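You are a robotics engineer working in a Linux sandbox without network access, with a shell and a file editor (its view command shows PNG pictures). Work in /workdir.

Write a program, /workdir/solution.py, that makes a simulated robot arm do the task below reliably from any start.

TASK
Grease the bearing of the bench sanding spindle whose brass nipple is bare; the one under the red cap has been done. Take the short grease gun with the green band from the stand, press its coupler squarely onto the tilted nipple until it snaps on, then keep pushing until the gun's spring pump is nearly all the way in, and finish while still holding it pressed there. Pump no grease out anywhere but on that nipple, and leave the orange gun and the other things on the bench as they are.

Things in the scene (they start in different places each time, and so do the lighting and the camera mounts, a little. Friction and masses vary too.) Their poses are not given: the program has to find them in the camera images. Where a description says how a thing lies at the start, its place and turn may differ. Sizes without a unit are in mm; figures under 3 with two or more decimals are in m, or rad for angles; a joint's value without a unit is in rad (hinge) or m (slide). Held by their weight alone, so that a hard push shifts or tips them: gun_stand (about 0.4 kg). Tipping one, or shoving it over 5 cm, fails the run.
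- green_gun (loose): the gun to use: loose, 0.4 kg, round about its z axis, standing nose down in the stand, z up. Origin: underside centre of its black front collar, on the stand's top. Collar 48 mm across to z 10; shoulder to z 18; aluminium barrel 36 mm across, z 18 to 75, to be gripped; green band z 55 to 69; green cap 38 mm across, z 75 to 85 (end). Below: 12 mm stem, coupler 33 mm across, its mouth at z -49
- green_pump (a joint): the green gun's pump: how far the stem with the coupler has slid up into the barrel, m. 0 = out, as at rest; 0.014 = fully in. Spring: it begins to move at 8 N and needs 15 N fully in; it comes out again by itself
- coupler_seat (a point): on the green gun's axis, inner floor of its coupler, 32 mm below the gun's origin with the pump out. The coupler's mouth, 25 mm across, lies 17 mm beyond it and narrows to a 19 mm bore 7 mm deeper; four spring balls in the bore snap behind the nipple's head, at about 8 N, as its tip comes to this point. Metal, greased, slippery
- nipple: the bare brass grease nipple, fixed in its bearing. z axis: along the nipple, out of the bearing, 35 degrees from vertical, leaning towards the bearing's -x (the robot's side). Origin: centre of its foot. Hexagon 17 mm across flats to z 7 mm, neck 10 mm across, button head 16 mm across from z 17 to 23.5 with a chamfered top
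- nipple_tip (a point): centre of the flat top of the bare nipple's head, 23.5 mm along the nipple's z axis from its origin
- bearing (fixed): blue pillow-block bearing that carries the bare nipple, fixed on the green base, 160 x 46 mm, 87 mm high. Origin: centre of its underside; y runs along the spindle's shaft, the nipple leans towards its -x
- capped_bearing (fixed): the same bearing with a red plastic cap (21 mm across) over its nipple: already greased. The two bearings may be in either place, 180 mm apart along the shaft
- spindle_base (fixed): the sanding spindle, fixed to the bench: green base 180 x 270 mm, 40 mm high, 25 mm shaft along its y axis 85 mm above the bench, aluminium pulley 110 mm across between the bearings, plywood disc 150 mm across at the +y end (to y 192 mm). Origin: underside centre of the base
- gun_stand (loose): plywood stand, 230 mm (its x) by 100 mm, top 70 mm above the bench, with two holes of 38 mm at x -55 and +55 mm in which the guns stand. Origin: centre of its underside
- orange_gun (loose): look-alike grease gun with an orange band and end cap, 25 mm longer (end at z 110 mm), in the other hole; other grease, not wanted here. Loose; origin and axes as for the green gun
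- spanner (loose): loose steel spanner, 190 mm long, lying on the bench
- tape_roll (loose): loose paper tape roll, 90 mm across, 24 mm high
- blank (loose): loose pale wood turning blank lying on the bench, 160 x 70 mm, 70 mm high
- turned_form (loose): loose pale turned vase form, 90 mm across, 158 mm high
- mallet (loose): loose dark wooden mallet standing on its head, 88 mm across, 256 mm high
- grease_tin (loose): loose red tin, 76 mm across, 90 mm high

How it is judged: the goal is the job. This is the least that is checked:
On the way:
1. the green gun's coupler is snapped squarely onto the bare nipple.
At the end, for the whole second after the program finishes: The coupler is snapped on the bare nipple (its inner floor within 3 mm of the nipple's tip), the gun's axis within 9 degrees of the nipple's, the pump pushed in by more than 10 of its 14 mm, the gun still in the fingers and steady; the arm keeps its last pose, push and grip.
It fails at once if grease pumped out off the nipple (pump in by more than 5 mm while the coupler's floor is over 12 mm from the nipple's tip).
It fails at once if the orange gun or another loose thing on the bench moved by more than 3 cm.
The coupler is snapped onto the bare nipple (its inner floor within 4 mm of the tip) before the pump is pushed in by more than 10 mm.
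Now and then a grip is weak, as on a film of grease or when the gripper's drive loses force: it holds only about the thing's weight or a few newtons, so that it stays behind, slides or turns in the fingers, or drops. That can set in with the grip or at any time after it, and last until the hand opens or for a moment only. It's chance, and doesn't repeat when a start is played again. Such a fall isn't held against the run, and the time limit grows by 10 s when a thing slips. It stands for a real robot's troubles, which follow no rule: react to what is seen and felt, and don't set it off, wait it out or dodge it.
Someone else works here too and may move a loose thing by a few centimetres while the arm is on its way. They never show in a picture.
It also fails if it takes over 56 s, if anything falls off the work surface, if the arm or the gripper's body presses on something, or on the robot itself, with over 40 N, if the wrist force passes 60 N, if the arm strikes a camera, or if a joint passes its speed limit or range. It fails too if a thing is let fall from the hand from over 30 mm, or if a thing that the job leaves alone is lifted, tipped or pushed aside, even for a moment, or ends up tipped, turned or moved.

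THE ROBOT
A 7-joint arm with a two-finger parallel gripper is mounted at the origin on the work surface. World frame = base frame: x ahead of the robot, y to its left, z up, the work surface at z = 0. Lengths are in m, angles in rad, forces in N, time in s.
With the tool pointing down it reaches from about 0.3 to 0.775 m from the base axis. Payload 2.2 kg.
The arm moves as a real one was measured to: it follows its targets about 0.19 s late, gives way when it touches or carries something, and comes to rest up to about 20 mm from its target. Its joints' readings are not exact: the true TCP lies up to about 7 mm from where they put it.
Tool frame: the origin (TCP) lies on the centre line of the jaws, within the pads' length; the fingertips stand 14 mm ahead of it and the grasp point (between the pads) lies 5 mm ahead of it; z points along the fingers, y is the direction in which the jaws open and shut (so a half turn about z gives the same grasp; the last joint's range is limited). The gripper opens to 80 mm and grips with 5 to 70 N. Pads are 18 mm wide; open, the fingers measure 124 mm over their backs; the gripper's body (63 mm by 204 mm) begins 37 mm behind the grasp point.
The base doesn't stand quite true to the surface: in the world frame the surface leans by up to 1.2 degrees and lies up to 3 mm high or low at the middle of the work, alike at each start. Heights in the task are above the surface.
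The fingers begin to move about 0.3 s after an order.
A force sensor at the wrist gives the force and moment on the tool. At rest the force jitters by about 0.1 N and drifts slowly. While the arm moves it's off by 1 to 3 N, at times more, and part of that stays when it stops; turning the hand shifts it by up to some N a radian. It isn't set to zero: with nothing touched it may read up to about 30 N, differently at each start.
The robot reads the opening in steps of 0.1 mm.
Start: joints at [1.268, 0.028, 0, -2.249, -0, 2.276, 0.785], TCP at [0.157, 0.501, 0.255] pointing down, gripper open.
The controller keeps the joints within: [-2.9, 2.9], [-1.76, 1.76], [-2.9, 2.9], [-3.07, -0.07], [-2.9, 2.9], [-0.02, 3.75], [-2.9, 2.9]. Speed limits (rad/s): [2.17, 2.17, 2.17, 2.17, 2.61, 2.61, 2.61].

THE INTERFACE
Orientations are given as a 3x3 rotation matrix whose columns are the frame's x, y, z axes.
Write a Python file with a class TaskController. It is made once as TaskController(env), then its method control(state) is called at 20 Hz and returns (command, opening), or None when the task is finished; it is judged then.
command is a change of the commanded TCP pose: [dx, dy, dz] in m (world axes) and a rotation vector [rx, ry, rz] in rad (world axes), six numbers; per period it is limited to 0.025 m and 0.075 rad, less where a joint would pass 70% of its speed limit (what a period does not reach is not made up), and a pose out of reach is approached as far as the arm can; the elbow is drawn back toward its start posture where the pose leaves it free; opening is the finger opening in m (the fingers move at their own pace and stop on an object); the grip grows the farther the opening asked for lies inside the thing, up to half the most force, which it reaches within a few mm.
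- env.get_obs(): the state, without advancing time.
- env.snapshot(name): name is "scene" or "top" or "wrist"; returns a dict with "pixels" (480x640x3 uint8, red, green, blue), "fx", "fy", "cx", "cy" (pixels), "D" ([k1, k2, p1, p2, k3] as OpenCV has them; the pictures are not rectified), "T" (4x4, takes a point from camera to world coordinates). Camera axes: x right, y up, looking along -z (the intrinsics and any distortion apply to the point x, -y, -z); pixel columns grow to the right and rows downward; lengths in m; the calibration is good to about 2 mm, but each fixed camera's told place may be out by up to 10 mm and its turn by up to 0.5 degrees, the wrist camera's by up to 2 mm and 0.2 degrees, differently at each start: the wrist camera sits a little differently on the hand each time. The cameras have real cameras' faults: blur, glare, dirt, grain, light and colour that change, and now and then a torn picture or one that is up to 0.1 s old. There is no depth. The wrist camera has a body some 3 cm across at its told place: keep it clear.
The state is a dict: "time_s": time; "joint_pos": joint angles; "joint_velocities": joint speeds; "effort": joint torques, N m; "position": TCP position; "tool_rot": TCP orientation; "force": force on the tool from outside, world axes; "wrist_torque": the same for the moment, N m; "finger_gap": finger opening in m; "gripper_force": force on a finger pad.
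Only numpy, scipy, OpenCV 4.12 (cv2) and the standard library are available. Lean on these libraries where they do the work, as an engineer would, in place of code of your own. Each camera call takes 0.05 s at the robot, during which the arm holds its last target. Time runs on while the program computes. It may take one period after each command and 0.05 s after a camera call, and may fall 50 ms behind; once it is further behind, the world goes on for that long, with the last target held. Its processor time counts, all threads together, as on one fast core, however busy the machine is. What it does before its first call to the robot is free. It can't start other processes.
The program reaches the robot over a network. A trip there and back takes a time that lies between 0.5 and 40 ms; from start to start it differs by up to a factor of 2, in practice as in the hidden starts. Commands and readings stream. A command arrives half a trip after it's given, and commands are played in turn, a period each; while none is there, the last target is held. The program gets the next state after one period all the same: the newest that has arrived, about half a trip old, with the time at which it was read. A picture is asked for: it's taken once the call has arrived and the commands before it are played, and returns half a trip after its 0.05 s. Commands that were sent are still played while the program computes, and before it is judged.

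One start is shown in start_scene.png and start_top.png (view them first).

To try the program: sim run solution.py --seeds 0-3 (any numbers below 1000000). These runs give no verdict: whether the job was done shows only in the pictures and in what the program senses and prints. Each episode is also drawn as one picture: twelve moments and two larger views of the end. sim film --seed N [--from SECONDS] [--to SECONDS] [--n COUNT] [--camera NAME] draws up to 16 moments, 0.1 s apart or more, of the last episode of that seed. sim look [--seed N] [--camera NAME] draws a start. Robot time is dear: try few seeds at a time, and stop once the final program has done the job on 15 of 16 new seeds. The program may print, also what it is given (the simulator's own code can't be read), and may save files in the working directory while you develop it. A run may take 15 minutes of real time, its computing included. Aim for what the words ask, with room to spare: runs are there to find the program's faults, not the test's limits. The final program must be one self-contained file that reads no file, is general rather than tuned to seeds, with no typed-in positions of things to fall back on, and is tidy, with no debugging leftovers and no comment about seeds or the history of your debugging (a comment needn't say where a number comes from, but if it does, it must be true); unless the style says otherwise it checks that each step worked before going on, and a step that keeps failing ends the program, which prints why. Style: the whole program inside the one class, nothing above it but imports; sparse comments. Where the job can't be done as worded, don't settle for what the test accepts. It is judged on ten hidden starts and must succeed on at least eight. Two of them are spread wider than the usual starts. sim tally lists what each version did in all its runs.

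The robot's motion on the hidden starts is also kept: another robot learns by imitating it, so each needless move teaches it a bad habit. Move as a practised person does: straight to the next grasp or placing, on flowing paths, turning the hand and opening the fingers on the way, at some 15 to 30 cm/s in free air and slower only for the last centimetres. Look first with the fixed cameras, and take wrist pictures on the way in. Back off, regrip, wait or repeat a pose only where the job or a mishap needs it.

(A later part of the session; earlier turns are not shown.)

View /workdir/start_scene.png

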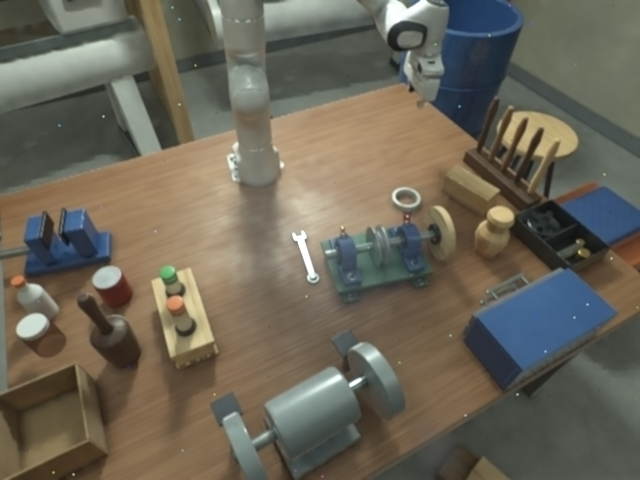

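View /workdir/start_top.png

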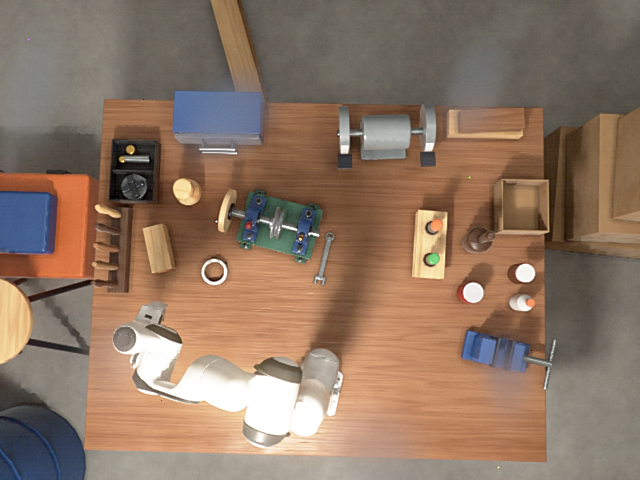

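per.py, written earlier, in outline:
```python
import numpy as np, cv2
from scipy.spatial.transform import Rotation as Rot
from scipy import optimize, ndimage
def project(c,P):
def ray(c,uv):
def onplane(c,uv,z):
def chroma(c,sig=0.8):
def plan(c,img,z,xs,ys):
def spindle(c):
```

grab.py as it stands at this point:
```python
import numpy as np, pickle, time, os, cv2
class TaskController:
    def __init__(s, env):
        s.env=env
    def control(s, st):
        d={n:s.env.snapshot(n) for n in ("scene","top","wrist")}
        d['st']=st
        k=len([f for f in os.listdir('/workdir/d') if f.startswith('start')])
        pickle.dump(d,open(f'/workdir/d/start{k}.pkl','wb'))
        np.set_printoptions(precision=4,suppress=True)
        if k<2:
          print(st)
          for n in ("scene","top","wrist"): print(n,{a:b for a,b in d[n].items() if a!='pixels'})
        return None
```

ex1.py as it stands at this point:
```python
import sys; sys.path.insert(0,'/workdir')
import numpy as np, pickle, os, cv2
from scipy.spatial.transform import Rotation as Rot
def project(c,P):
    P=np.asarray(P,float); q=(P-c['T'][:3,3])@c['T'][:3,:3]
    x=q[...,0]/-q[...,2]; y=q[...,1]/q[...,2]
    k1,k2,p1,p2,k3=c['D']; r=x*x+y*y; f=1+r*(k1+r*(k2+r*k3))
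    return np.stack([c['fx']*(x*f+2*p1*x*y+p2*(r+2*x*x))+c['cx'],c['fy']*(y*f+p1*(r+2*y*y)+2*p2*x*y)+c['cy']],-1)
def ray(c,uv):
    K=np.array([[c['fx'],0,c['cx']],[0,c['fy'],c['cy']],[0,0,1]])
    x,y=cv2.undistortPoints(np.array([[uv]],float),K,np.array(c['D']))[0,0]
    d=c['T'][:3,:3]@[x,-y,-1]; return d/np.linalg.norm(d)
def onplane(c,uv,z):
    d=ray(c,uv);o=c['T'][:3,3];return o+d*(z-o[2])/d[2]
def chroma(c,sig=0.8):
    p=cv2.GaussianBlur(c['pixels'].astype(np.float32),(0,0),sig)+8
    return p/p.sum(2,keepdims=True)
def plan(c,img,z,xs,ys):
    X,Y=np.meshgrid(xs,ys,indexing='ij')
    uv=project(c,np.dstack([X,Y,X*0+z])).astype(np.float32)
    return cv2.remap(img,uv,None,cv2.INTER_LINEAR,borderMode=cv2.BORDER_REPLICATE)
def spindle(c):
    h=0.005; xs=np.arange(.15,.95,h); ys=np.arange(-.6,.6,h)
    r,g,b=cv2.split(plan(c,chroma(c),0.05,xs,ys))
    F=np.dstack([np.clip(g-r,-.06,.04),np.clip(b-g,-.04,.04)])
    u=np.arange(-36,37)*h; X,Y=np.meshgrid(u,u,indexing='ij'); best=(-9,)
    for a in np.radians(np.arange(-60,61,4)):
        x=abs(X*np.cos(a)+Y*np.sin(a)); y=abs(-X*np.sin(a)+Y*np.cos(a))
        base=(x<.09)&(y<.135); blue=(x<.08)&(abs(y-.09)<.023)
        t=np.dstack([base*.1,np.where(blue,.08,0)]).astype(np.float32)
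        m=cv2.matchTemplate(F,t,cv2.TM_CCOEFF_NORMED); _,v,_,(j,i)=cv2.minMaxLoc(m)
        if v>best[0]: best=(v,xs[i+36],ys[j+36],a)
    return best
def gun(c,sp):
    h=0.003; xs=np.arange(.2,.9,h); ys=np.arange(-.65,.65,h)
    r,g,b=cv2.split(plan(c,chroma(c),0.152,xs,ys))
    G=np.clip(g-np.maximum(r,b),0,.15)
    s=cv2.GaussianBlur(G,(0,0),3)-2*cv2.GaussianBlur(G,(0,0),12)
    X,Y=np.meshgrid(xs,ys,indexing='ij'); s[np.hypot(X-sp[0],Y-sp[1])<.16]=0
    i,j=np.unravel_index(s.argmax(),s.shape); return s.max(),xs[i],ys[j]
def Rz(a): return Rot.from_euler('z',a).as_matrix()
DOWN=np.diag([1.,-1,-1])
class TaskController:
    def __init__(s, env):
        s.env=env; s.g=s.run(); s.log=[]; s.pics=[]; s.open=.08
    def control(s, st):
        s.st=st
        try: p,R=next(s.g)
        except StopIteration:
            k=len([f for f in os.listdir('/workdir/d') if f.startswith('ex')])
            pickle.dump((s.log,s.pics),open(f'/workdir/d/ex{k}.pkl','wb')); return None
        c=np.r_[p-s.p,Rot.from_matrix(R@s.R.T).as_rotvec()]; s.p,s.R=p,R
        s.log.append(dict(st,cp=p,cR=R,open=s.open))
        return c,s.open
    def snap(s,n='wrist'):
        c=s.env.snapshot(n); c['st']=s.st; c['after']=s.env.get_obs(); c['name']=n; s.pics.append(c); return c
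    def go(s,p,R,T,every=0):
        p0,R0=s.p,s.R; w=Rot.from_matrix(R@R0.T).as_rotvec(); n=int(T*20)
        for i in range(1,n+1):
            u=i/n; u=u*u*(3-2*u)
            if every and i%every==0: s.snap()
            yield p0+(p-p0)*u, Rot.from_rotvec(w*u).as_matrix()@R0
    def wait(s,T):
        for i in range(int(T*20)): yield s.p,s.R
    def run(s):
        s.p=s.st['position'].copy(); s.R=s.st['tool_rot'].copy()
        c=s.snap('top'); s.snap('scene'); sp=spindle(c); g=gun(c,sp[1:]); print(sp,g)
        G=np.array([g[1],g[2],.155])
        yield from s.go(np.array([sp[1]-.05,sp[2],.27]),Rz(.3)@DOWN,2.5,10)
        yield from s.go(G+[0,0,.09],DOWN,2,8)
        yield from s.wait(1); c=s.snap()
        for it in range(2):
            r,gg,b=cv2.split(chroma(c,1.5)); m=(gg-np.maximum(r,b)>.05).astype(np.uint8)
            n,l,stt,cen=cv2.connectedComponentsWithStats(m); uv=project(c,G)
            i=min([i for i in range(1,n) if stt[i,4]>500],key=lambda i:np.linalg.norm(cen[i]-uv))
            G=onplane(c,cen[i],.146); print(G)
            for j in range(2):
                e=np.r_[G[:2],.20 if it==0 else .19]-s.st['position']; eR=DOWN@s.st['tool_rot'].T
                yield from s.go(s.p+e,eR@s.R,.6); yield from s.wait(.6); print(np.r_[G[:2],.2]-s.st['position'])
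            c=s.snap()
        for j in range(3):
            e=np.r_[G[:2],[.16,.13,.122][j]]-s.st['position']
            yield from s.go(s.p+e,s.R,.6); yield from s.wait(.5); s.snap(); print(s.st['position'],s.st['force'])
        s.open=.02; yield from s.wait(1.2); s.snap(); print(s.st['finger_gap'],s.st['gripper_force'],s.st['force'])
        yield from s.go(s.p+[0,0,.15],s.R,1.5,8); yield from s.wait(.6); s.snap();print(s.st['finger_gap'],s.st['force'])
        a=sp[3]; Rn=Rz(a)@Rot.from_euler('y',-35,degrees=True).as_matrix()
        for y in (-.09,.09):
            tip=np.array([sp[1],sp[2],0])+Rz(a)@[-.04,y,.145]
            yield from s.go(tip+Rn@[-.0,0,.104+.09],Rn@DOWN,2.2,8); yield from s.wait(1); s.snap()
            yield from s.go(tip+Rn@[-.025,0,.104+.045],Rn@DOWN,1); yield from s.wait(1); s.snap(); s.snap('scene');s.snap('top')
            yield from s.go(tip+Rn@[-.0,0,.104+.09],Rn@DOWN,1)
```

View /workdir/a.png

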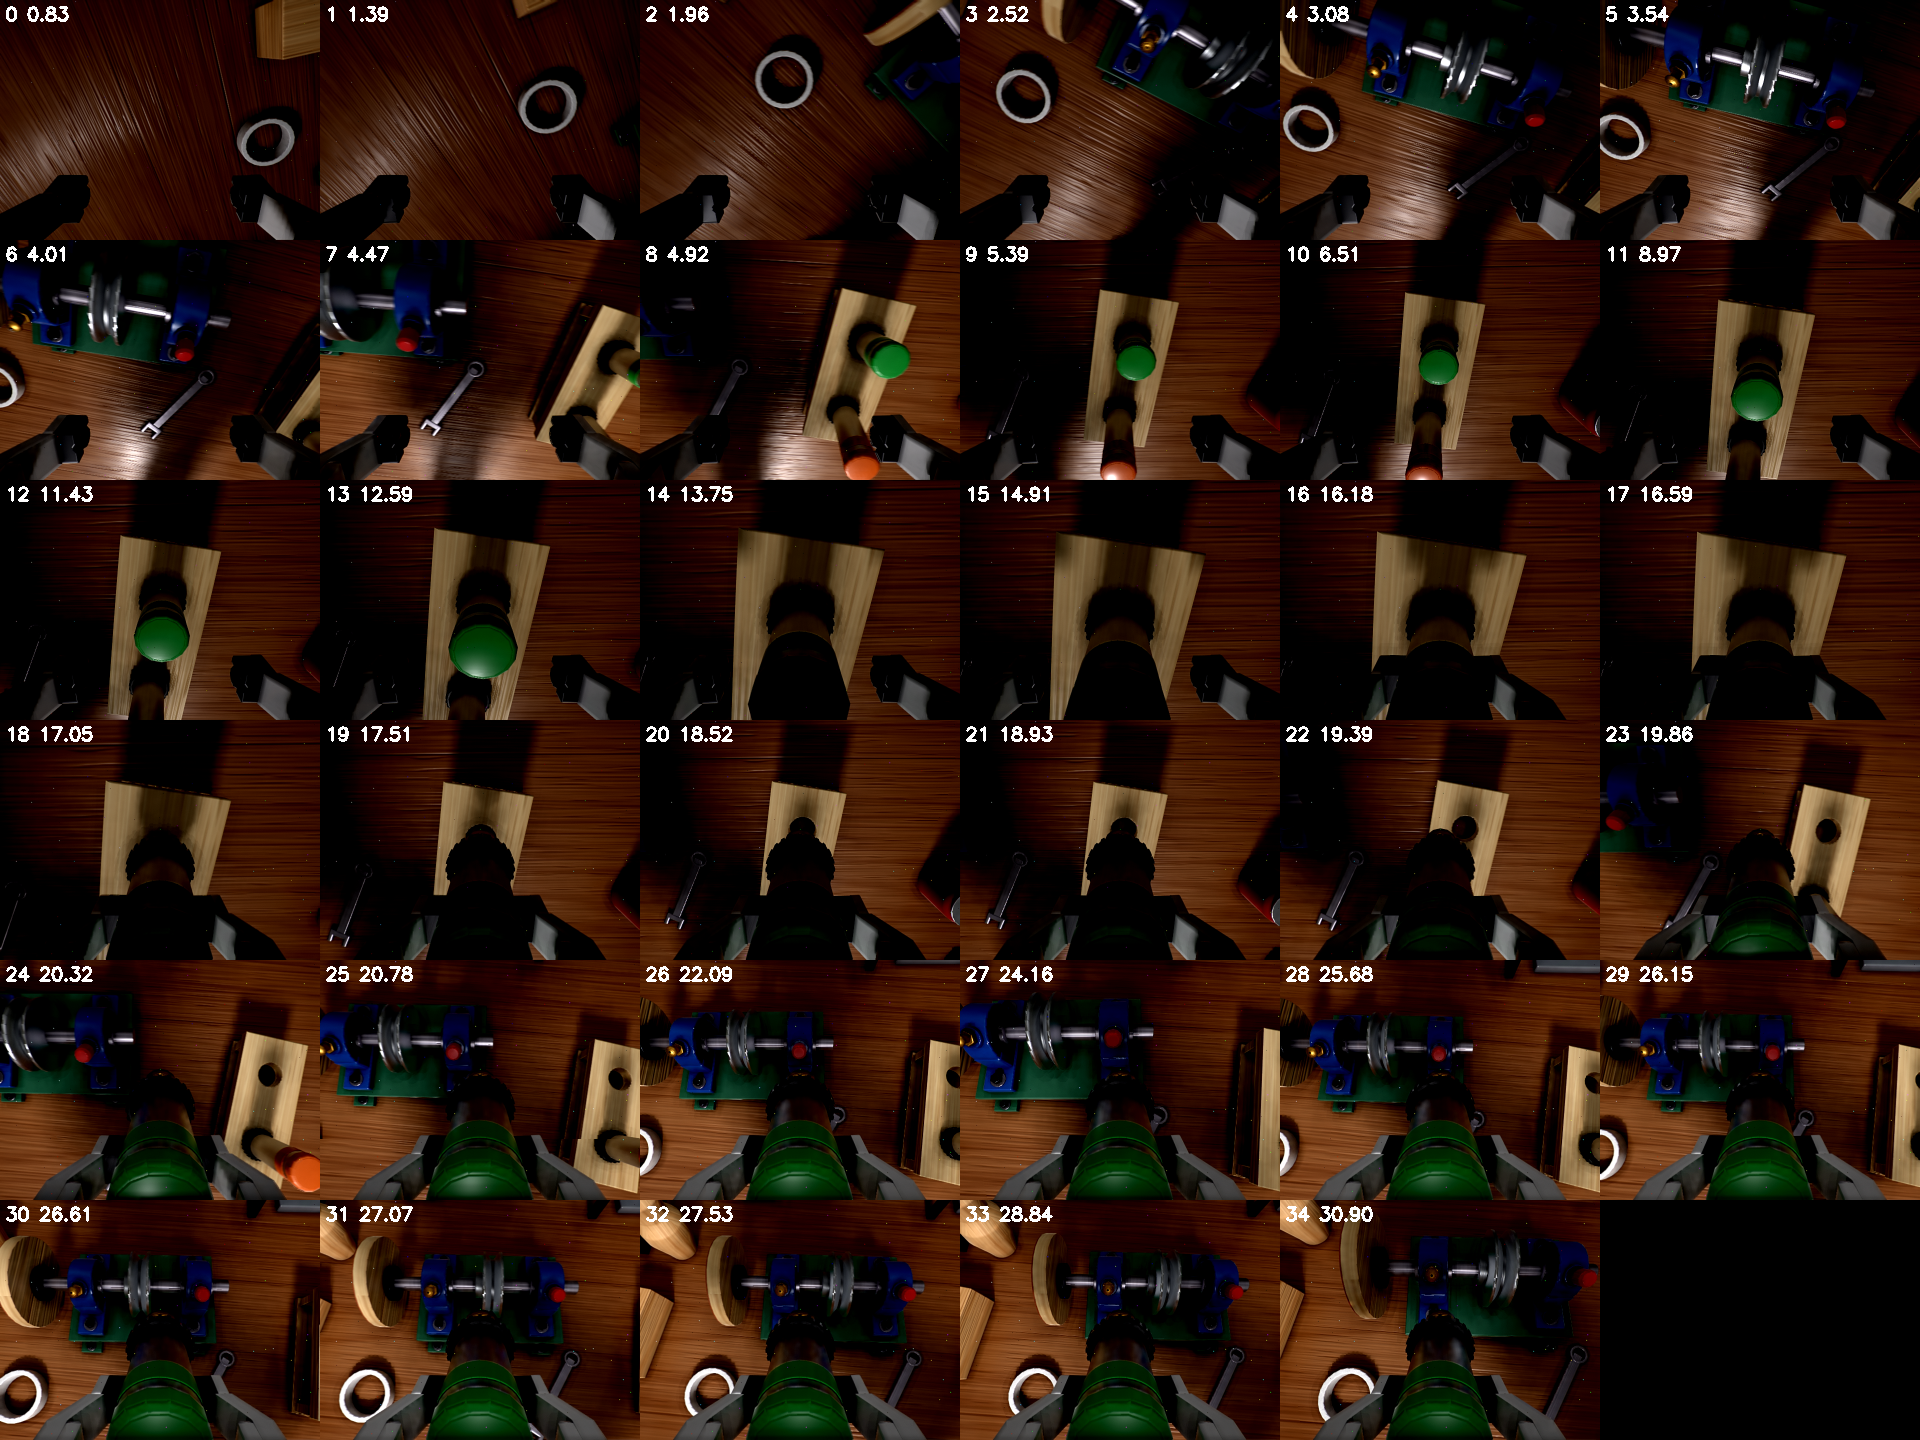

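```bash
cd /workdir; python3 - <<'E'
import pickle,cv2,numpy as np
log,pics=pickle.load(open('d/ex0.pkl','rb'))
W=[p for p in pics if p['name']=='wrist']
gm=lambda p:((p[...,::-1]/255.)**.5*255).astype(np.uint8)
L=[gm(W[i]['pixels']) for i in (4,11,15,20,33,34)]
cv2.imwrite('a.png',np.vstack([np.hstack(L[:3]),np.hstack(L[3:])]))
L=[cv2.resize(gm(W[i]['pixels'])[100:320,210:430],None,fx=4,fy=4,interpolation=cv2.INTER_CUBIC) for i in (33,34)]
cv2.imwrite('b.png',np.hstack(L))
cv2.imwrite('c.png',np.vstack([np.hstack([pickle.load(open(f'd/start{i*4+j}.pkl','rb'))['wrist']['pixels'][::2,::2,::-1] for j in range(4)]) for i in range(4)]))
E
```

View /workdir/a.png

View /workdir/b.png

View /workdir/c.png

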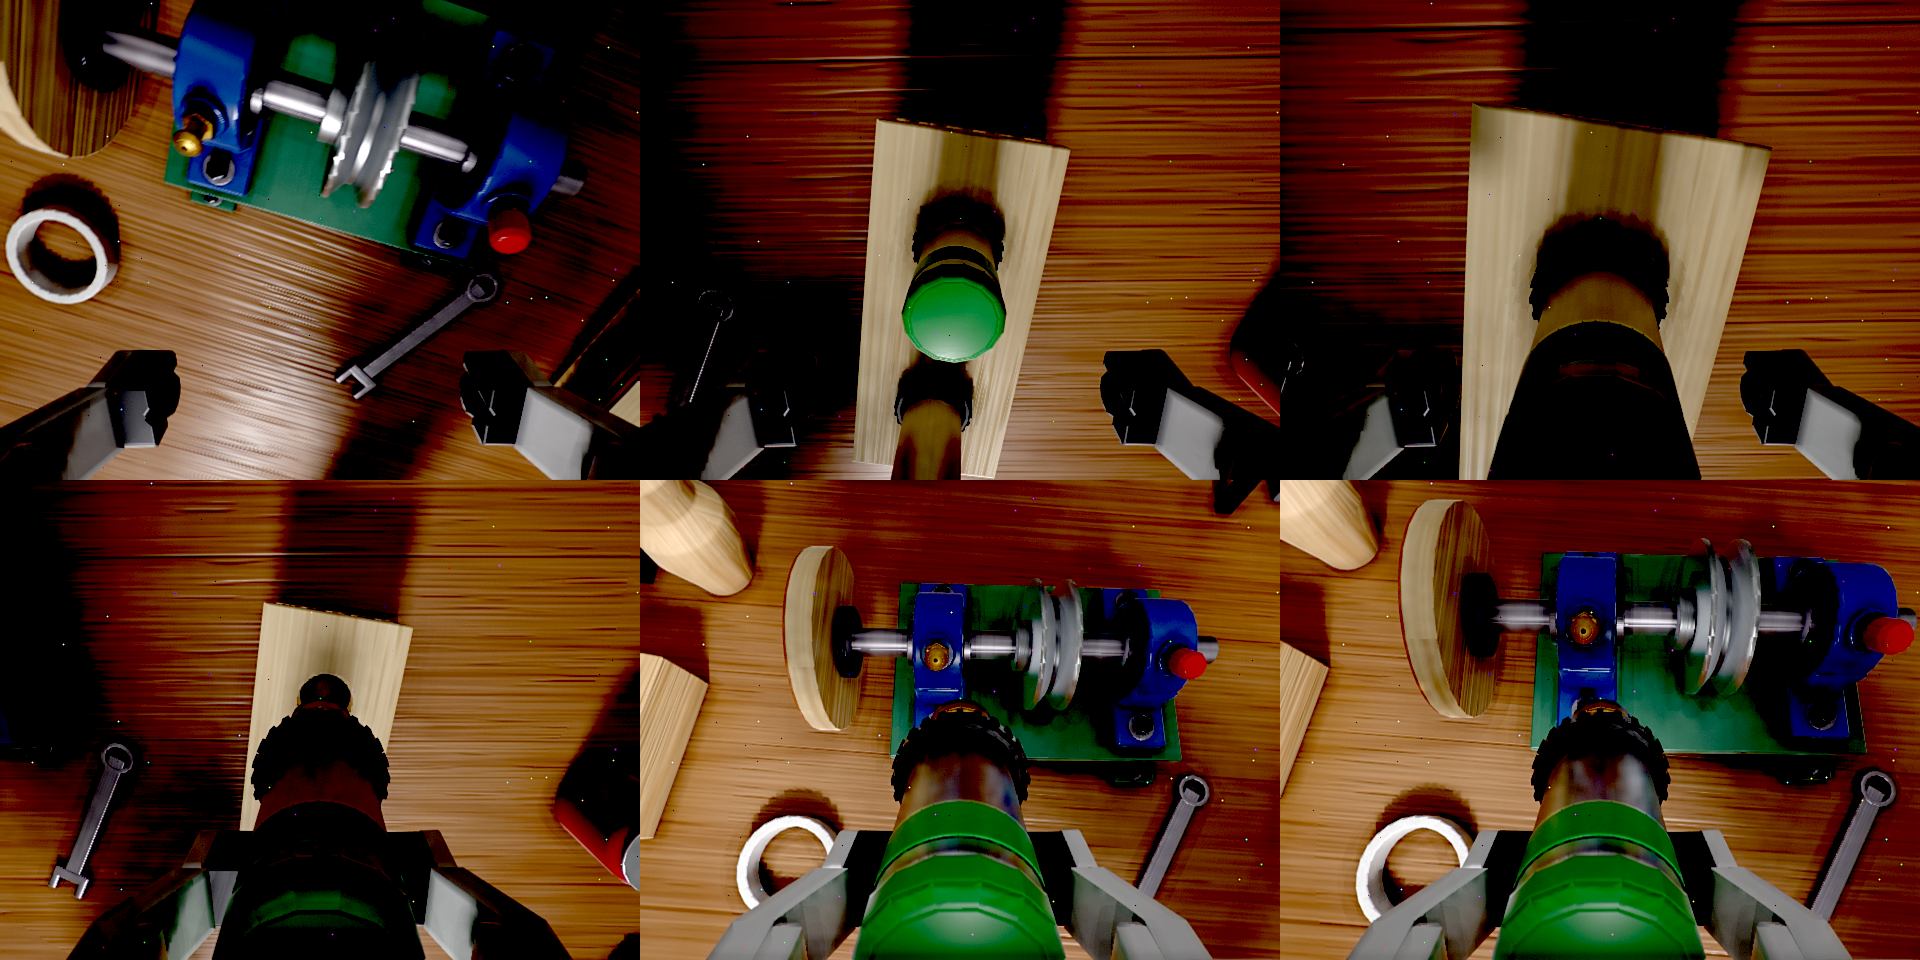

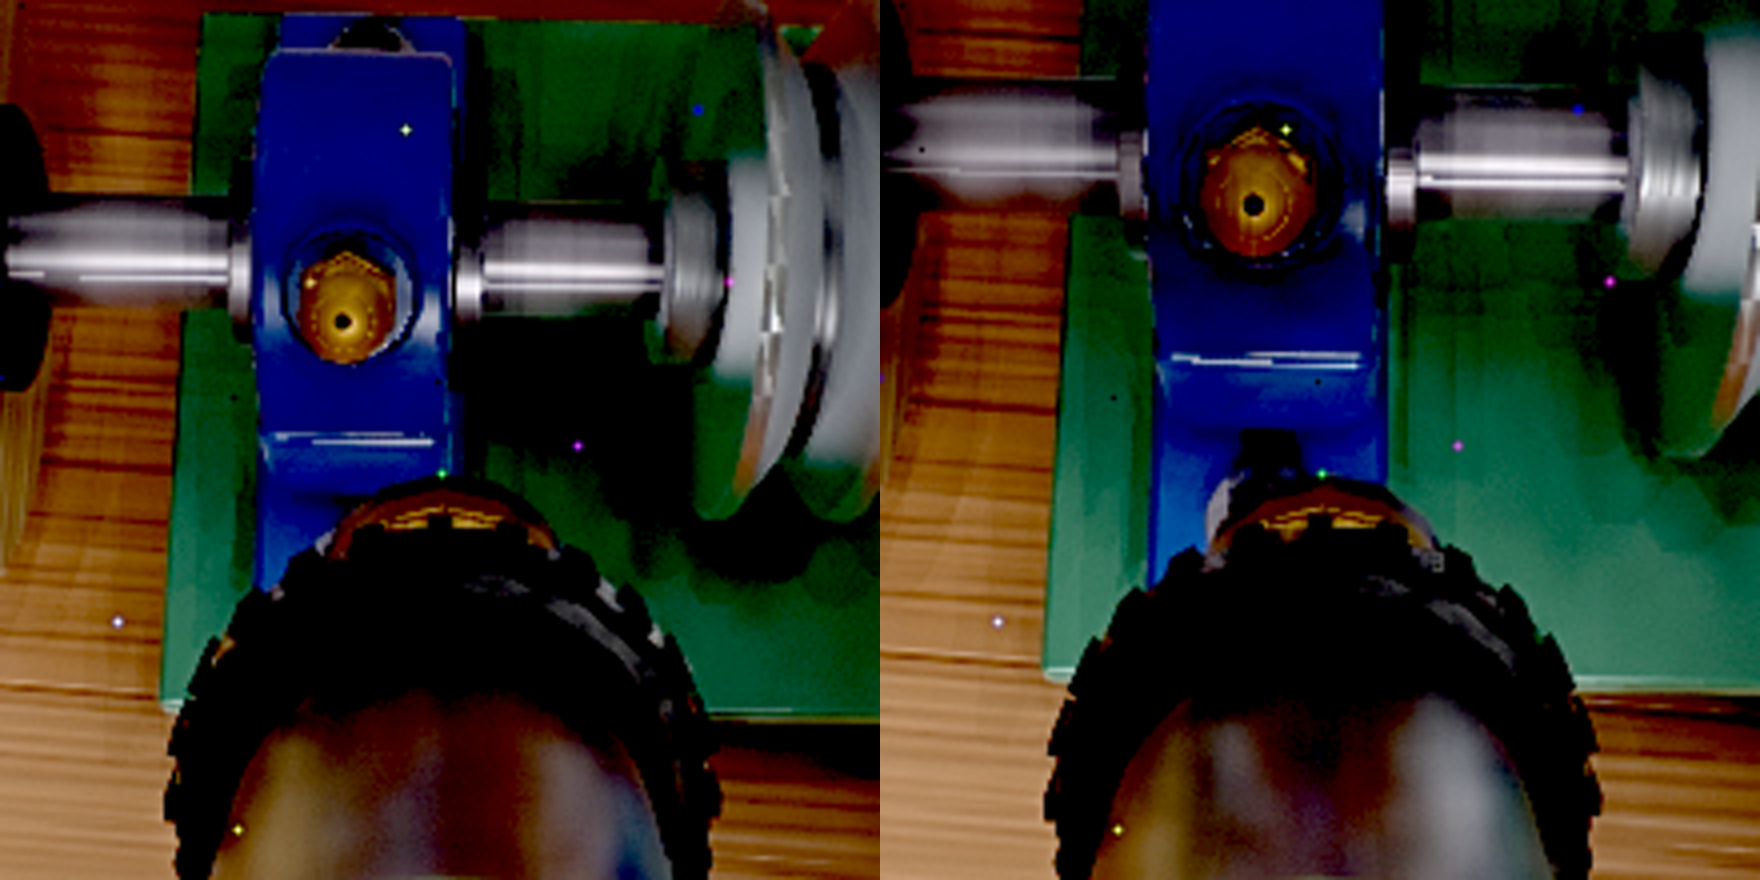

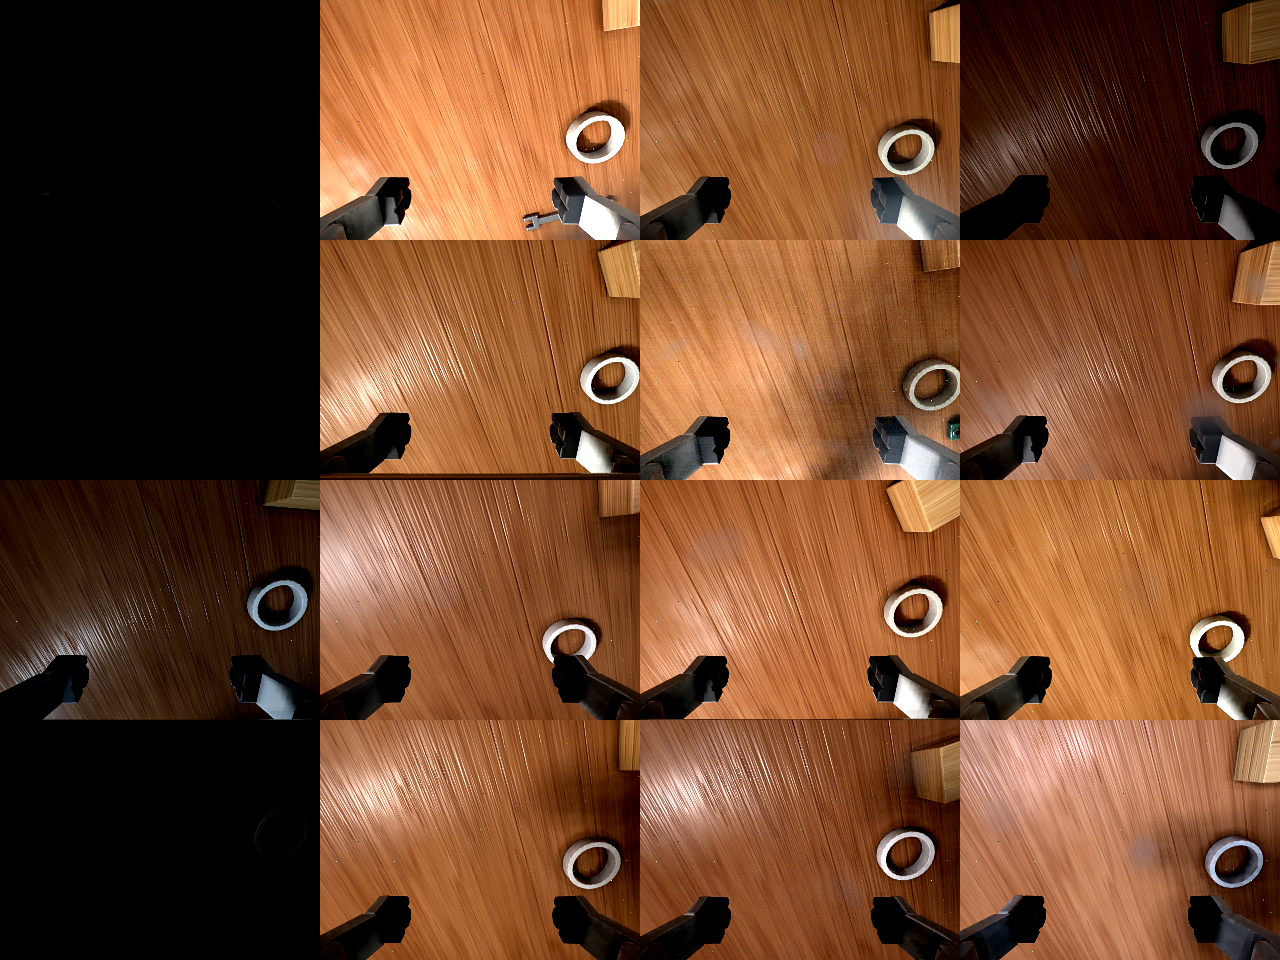

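```bash
cd /workdir; python3 - <<'E'
import pickle,cv2,numpy as np
for k in range(16):
    p=pickle.load(open(f'd/start{k}.pkl','rb'))['wrist']['pixels']
    print(k,p.reshape(-1,3).mean(0).round(1),np.percentile(p,[10,50,90,99,99.9]))
E
sed -i 's/^        for it in range(2):/        if c["pixels"].max()<256: return\n        for it in range(2):/' ex1.py; cp ex1.py ex2.py; sed -i '/if c\["pixels"\].max/d' ex1.py; sim run ex2.py --seeds 0; python3 - <<'E'
import pickle,cv2,numpy as np
log,pics=pickle.load(open('/workdir/d/ex1.pkl','rb'))
W=[p for p in pics if p['name']=='wrist']
for p in W: print(p['st']['time_s'],p['pixels'].mean(),np.percentile(p['pixels'],[10,50,90,99,99.9]))
gm=lambda p:((p[...,::-1]/255.)**.4*255).astype(np.uint8)
ims=[cv2.resize(gm(p['pixels']),None,fx=.6,fy=.6) for p in W]
while len(ims)%4: ims.append(ims[0]*0)
cv2.imwrite('/workdir/a.png',np.vstack([np.hstack(ims[i:i+4]) for i in range(0,len(ims),4)]))
E
```

View /workdir/a.png

```text
0 [0. 0. 0.] [0. 0. 0. 0. 2.]
1 [212.1 138.   86.5] [ 63. 137. 250. 255. 255.]
2 [144.4  89.7  47.7] [ 31.  89. 166. 220. 255.]
3 [43.7 15.   7.6] [  0.   6.  62. 119. 139.]
4 [0. 0. 0.] [0. 0. 0. 0. 0.]
5 [154.5  99.5  57.8] [ 20.  98. 189. 255. 255.]
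6 [165.7 109.9  68.7] [ 40. 108. 206. 250. 255.]
7 [126.2  75.5  45.4] [ 20.  74. 150. 225. 247.]
8 [47.7 28.3 16.5] [  0.  24.  67. 164. 191.]
9 [136.5  85.9  56. ] [ 18.  85. 170. 238. 255.]
10 [168.6 103.9  62.2] [ 29. 105. 198. 250. 255.]
11 [172.5 107.7  54.2] [ 33. 108. 200. 254. 255.]
12 [0. 0. 0.] [0. 0. 0. 0. 9.]
13 [137.2  82.8  47.8] [  4.  85. 170. 236. 255.]
14 [121.6  71.9  44.8] [  6.  72. 150. 238. 255.]
15 [161.1 108.6  82.6] [ 27. 117. 198. 240. 255.]
seed 0: ran (7.88 s, 0.31 s of it while the program computed)
  peaks (forces smoothed over 0.04 s; joint_speed as a share of its limit): {'wrist_N': 1.8, 'joint_speed': 0.23}
  printed:
    (0.8764401078224182, np.float64(0.5150000000000003), np.float64(0.06000000000000061), np.float64(-0.3490658503988659)) (np.float32(0.09245301), np.float64(0.34700000000000014), np.float64(-0.24199999999999966))
seed 0 drawn, picture: /workdir/pics/film_18_0.png
1 run
0.8667 145.41699327256944 [ 63. 135. 249. 255. 255.]
1.425 145.42255859375 [ 62. 137. 254. 255. 255.]
1.9833 140.0368240017361 [ 35. 134. 255. 255. 255.]
2.55 158.21882921006946 [ 54. 157. 255. 255. 255.]
3.1083 162.57037543402777 [ 60. 162. 255. 255. 255.]
3.5667 161.64107530381943 [ 58. 162. 255. 255. 255.]
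4.025 150.80362630208333 [ 49. 148. 255. 255. 255.]
4.4917 148.4658420138889 [ 44. 144. 255. 255. 255.]
4.95 137.9962228732639 [ 29. 132. 255. 255. 255.]
5.4083 124.28819986979167 [ 20. 114. 243. 255. 255.]
6.5167 122.66554144965278 [ 18. 114. 240. 255. 255.]
```

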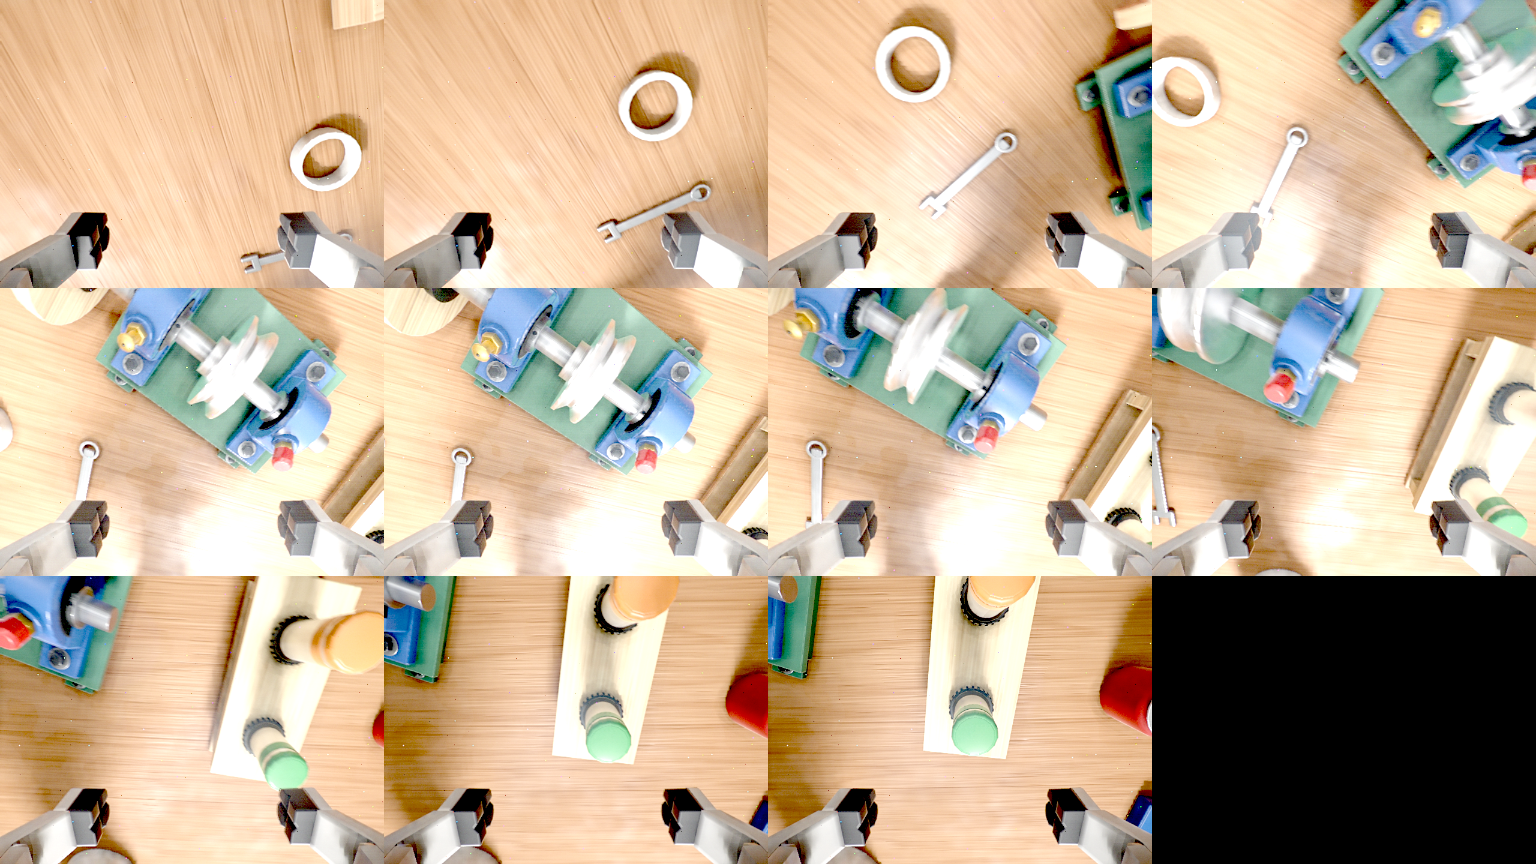

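```bash
cd /workdir; sim run ex2.py --seeds 1; python3 - <<'E'
import pickle,cv2,numpy as np
print(pickle.load(open(f'/workdir/d/start0.pkl','rb'))['top']['T'][:3,3])
log,pics=pickle.load(open('/workdir/d/ex2.pkl','rb'))
W=[p for p in pics if p['name']=='wrist']
for p in W: print(p['st']['time_s'],p['pixels'].mean(),np.percentile(p['pixels'],[10,50,90,99,99.9]))
gm=lambda p:((p[...,::-1]/255.)**.4*255).astype(np.uint8)
ims=[cv2.resize(gm(p['pixels']),None,fx=.6,fy=.6) for p in W]
while len(ims)%4: ims.append(ims[0]*0)
cv2.imwrite('/workdir/a.png',np.vstack([np.hstack(ims[i:i+4]) for i in range(0,len(ims),4)]))
E
```

View /workdir/a.png

```text
seed 1: ran (8.0 s, 0.4 s of it while the program computed)
  peaks (forces smoothed over 0.04 s; joint_speed as a share of its limit): {'wrist_N': 1.74, 'joint_speed': 0.22}
  printed:
    (0.8232802748680115, np.float64(0.6450000000000005), np.float64(0.09000000000000064), np.float64(0.2792526803190927)) (np.float32(0.091466), np.float64(0.6140000000000003), np.float64(-0.24199999999999966))
seed 1 drawn, picture: /workdir/pics/film_19_1.png
1 run
[ 0.25765094 -0.03001651  2.18867711]
0.9667 0.005109592013888889 [0. 0. 0. 0. 1.]
1.5333 0.007789713541666667 [0. 0. 0. 0. 2.]
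2.1 0.00501953125 [0. 0. 0. 0. 2.]
2.6583 0.0505859375 [ 0.  0.  0.  0. 11.]
3.2167 0.21802408854166666 [ 0.  0.  0.  1. 60.]
3.675 0.25186089409722223 [ 0.  0.  0.  2. 62.]
4.1333 0.14122721354166667 [ 0.  0.  0.  0. 51.]
4.5917 0.09198133680555555 [ 0.  0.  0.  0. 31.]
5.05 0.004702690972222222 [0. 0. 0. 0. 0.]
5.5167 0.028031684027777778 [0. 0. 0. 0. 6.]
6.6333 0.04673936631944445 [ 0.  0.  0.  0. 11.]
```

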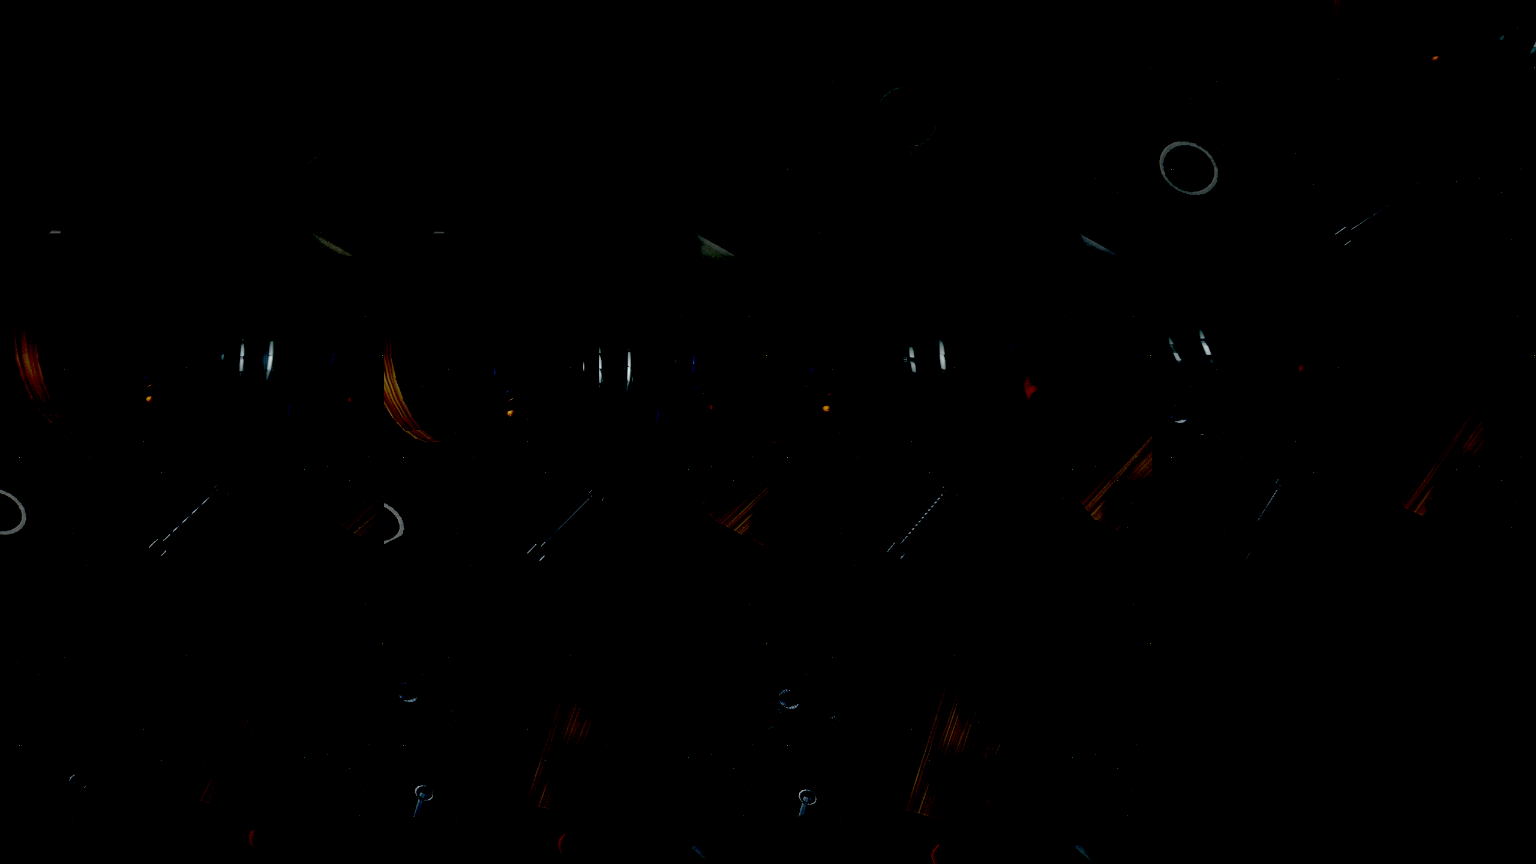

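```bash
cd /workdir; python3 - <<'E'
s=open('ex1.py').read()
i=s.index("        yield from s.go(np.array([sp[1]-.05")
s=s[:i]+'''        yield from s.go(G+[0,0,.09],DOWN,4,20)
        yield from s.wait(1); s.snap();s.snap('scene');s.snap('top')
        yield from s.go(G+[0,0,.045],DOWN,1); yield from s.wait(.6); s.snap();s.snap('scene');s.snap('top')
        yield from s.go(G+[0,0,.1],DOWN,1)
        a=sp[3]; Rn=Rz(a)@Rot.from_euler('y',-35,degrees=True).as_matrix()
        tip=np.array([sp[1],sp[2],0])+Rz(a)@[-.04,.09,.145]
        yield from s.go(tip+Rn@[-.0,0,.104+.04],Rn@DOWN,2.5,20)
        for i in range(20):
            yield from s.wait(.5); s.snap()
        s.snap('scene');s.snap('top')
'''
open('ex3.py','w').write(s)
E
sim run ex3.py --seeds 1; python3 - <<'E'
import pickle,cv2,numpy as np
log,pics=pickle.load(open('/workdir/d/ex3.pkl','rb'))
W=[p for p in pics if p['name']=='wrist']
for p in W: print(p['st']['time_s'],p['pixels'].mean(),np.percentile(p['pixels'],[10,50,90,99,99.9]))
gm=lambda p:((p[...,::-1]/255.)**.4*255).astype(np.uint8)
ims=[cv2.resize(gm(p['pixels']),None,fx=.6,fy=.6) for p in W[3:10]+W[-1:]]
cv2.imwrite('/workdir/a.png',np.vstack([np.hstack(ims[i:i+4]) for i in range(0,len(ims),4)]))
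import per
rows=[]
for n in('scene','top'):
  r=[]
  for p in [p for p in pics if p['name']==n][1:]:
    u,v=per.project(p,p['st']['position']+[0,0,.03]).astype(int)
    r.append(cv2.resize(cv2.getRectSubPix(p['pixels'][...,::-1].copy(),(160,160),(int(u),int(v))),None,fx=4,fy=4,interpolation=cv2.INTER_CUBIC))
  rows.append(np.hstack(r))
cv2.imwrite('b.png',np.vstack(rows))
E
```

View /workdir/a.png

View /workdir/b.png

```text
seed 1: ran (24.01 s, 0.42 s of it while the program computed)
  peaks (forces smoothed over 0.04 s; joint_speed as a share of its limit): {'wrist_N': 1.71, 'joint_speed': 0.31}
  printed:
    (0.8232802748680115, np.float64(0.6450000000000005), np.float64(0.09000000000000064), np.float64(0.2792526803190927)) (np.float32(0.091466), np.float64(0.6140000000000003), np.float64(-0.24199999999999966))
seed 1 drawn, picture: /workdir/pics/film_20_1.png
1 run
1.4 0.005023871527777778 [0. 0. 0. 0. 2.]
2.4667 0.008017578125 [0. 0. 0. 0. 4.]
3.5333 0.01098849826388889 [0. 0. 0. 0. 0.]
4.5917 0.03119466145833333 [0. 0. 0. 0. 9.]
5.7 0.048245442708333336 [ 0.  0.  0.  0. 13.]
7.475 0.02620659722222222 [0. 0. 0. 0. 6.]
9.6 0.007108289930555556 [0. 0. 0. 0. 2.]
10.6667 0.20351019965277778 [ 0.  0.  0.  2. 56.]
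11.7833 0.29388780381944446 [ 0.  0.  0.  6. 63.]
12.3417 0.24955837673611111 [ 0.  0.  0.  4. 62.]
12.9 0.2504079861111111 [ 0.  0.  0.  4. 62.]
13.4583 0.24681315104166668 [ 0.  0.  0.  2. 62.]
14.0167 0.29235460069444447 [ 0.  0.  0.  6. 63.]
14.575 0.2921061197916667 [ 0.  0.  0.  6. 63.]
15.1333 0.2935709635416667 [ 0.  0.  0.  6. 63.]
15.7 0.29290798611111113 [ 0.  0.  0.  6. 63.]
16.2667 0.29273980034722225 [ 0.  0.  0.  6. 63.]
16.8333 0.293271484375 [ 0.  0.  0.  6. 65.]
17.4 0.29255533854166665 [ 0.  0.  0.  6. 65.]
17.9583 0.2929546440972222 [ 0.  0.  0.  6. 65.]
18.5167 0.2923166232638889 [ 0.  0.  0.  6. 65.]
19.075 0.2930132378472222 [ 0.  0.  0.  6. 65.]
19.6333 0.29187174479166667 [ 0.  0.  0.  6. 63.]
20.1917 0.2925629340277778 [ 0.  0.  0.  6. 65.]
20.75 0.29135308159722223 [ 0.  0.  0.  6. 65.]
21.3167 0.2923166232638889 [ 0.  0.  0.  6. 65.]
21.8833 0.29234809027777775 [ 0.  0.  0.  6. 65.]
22.45 0.2920681423611111 [ 0.  0.  0.  6. 63.]
```

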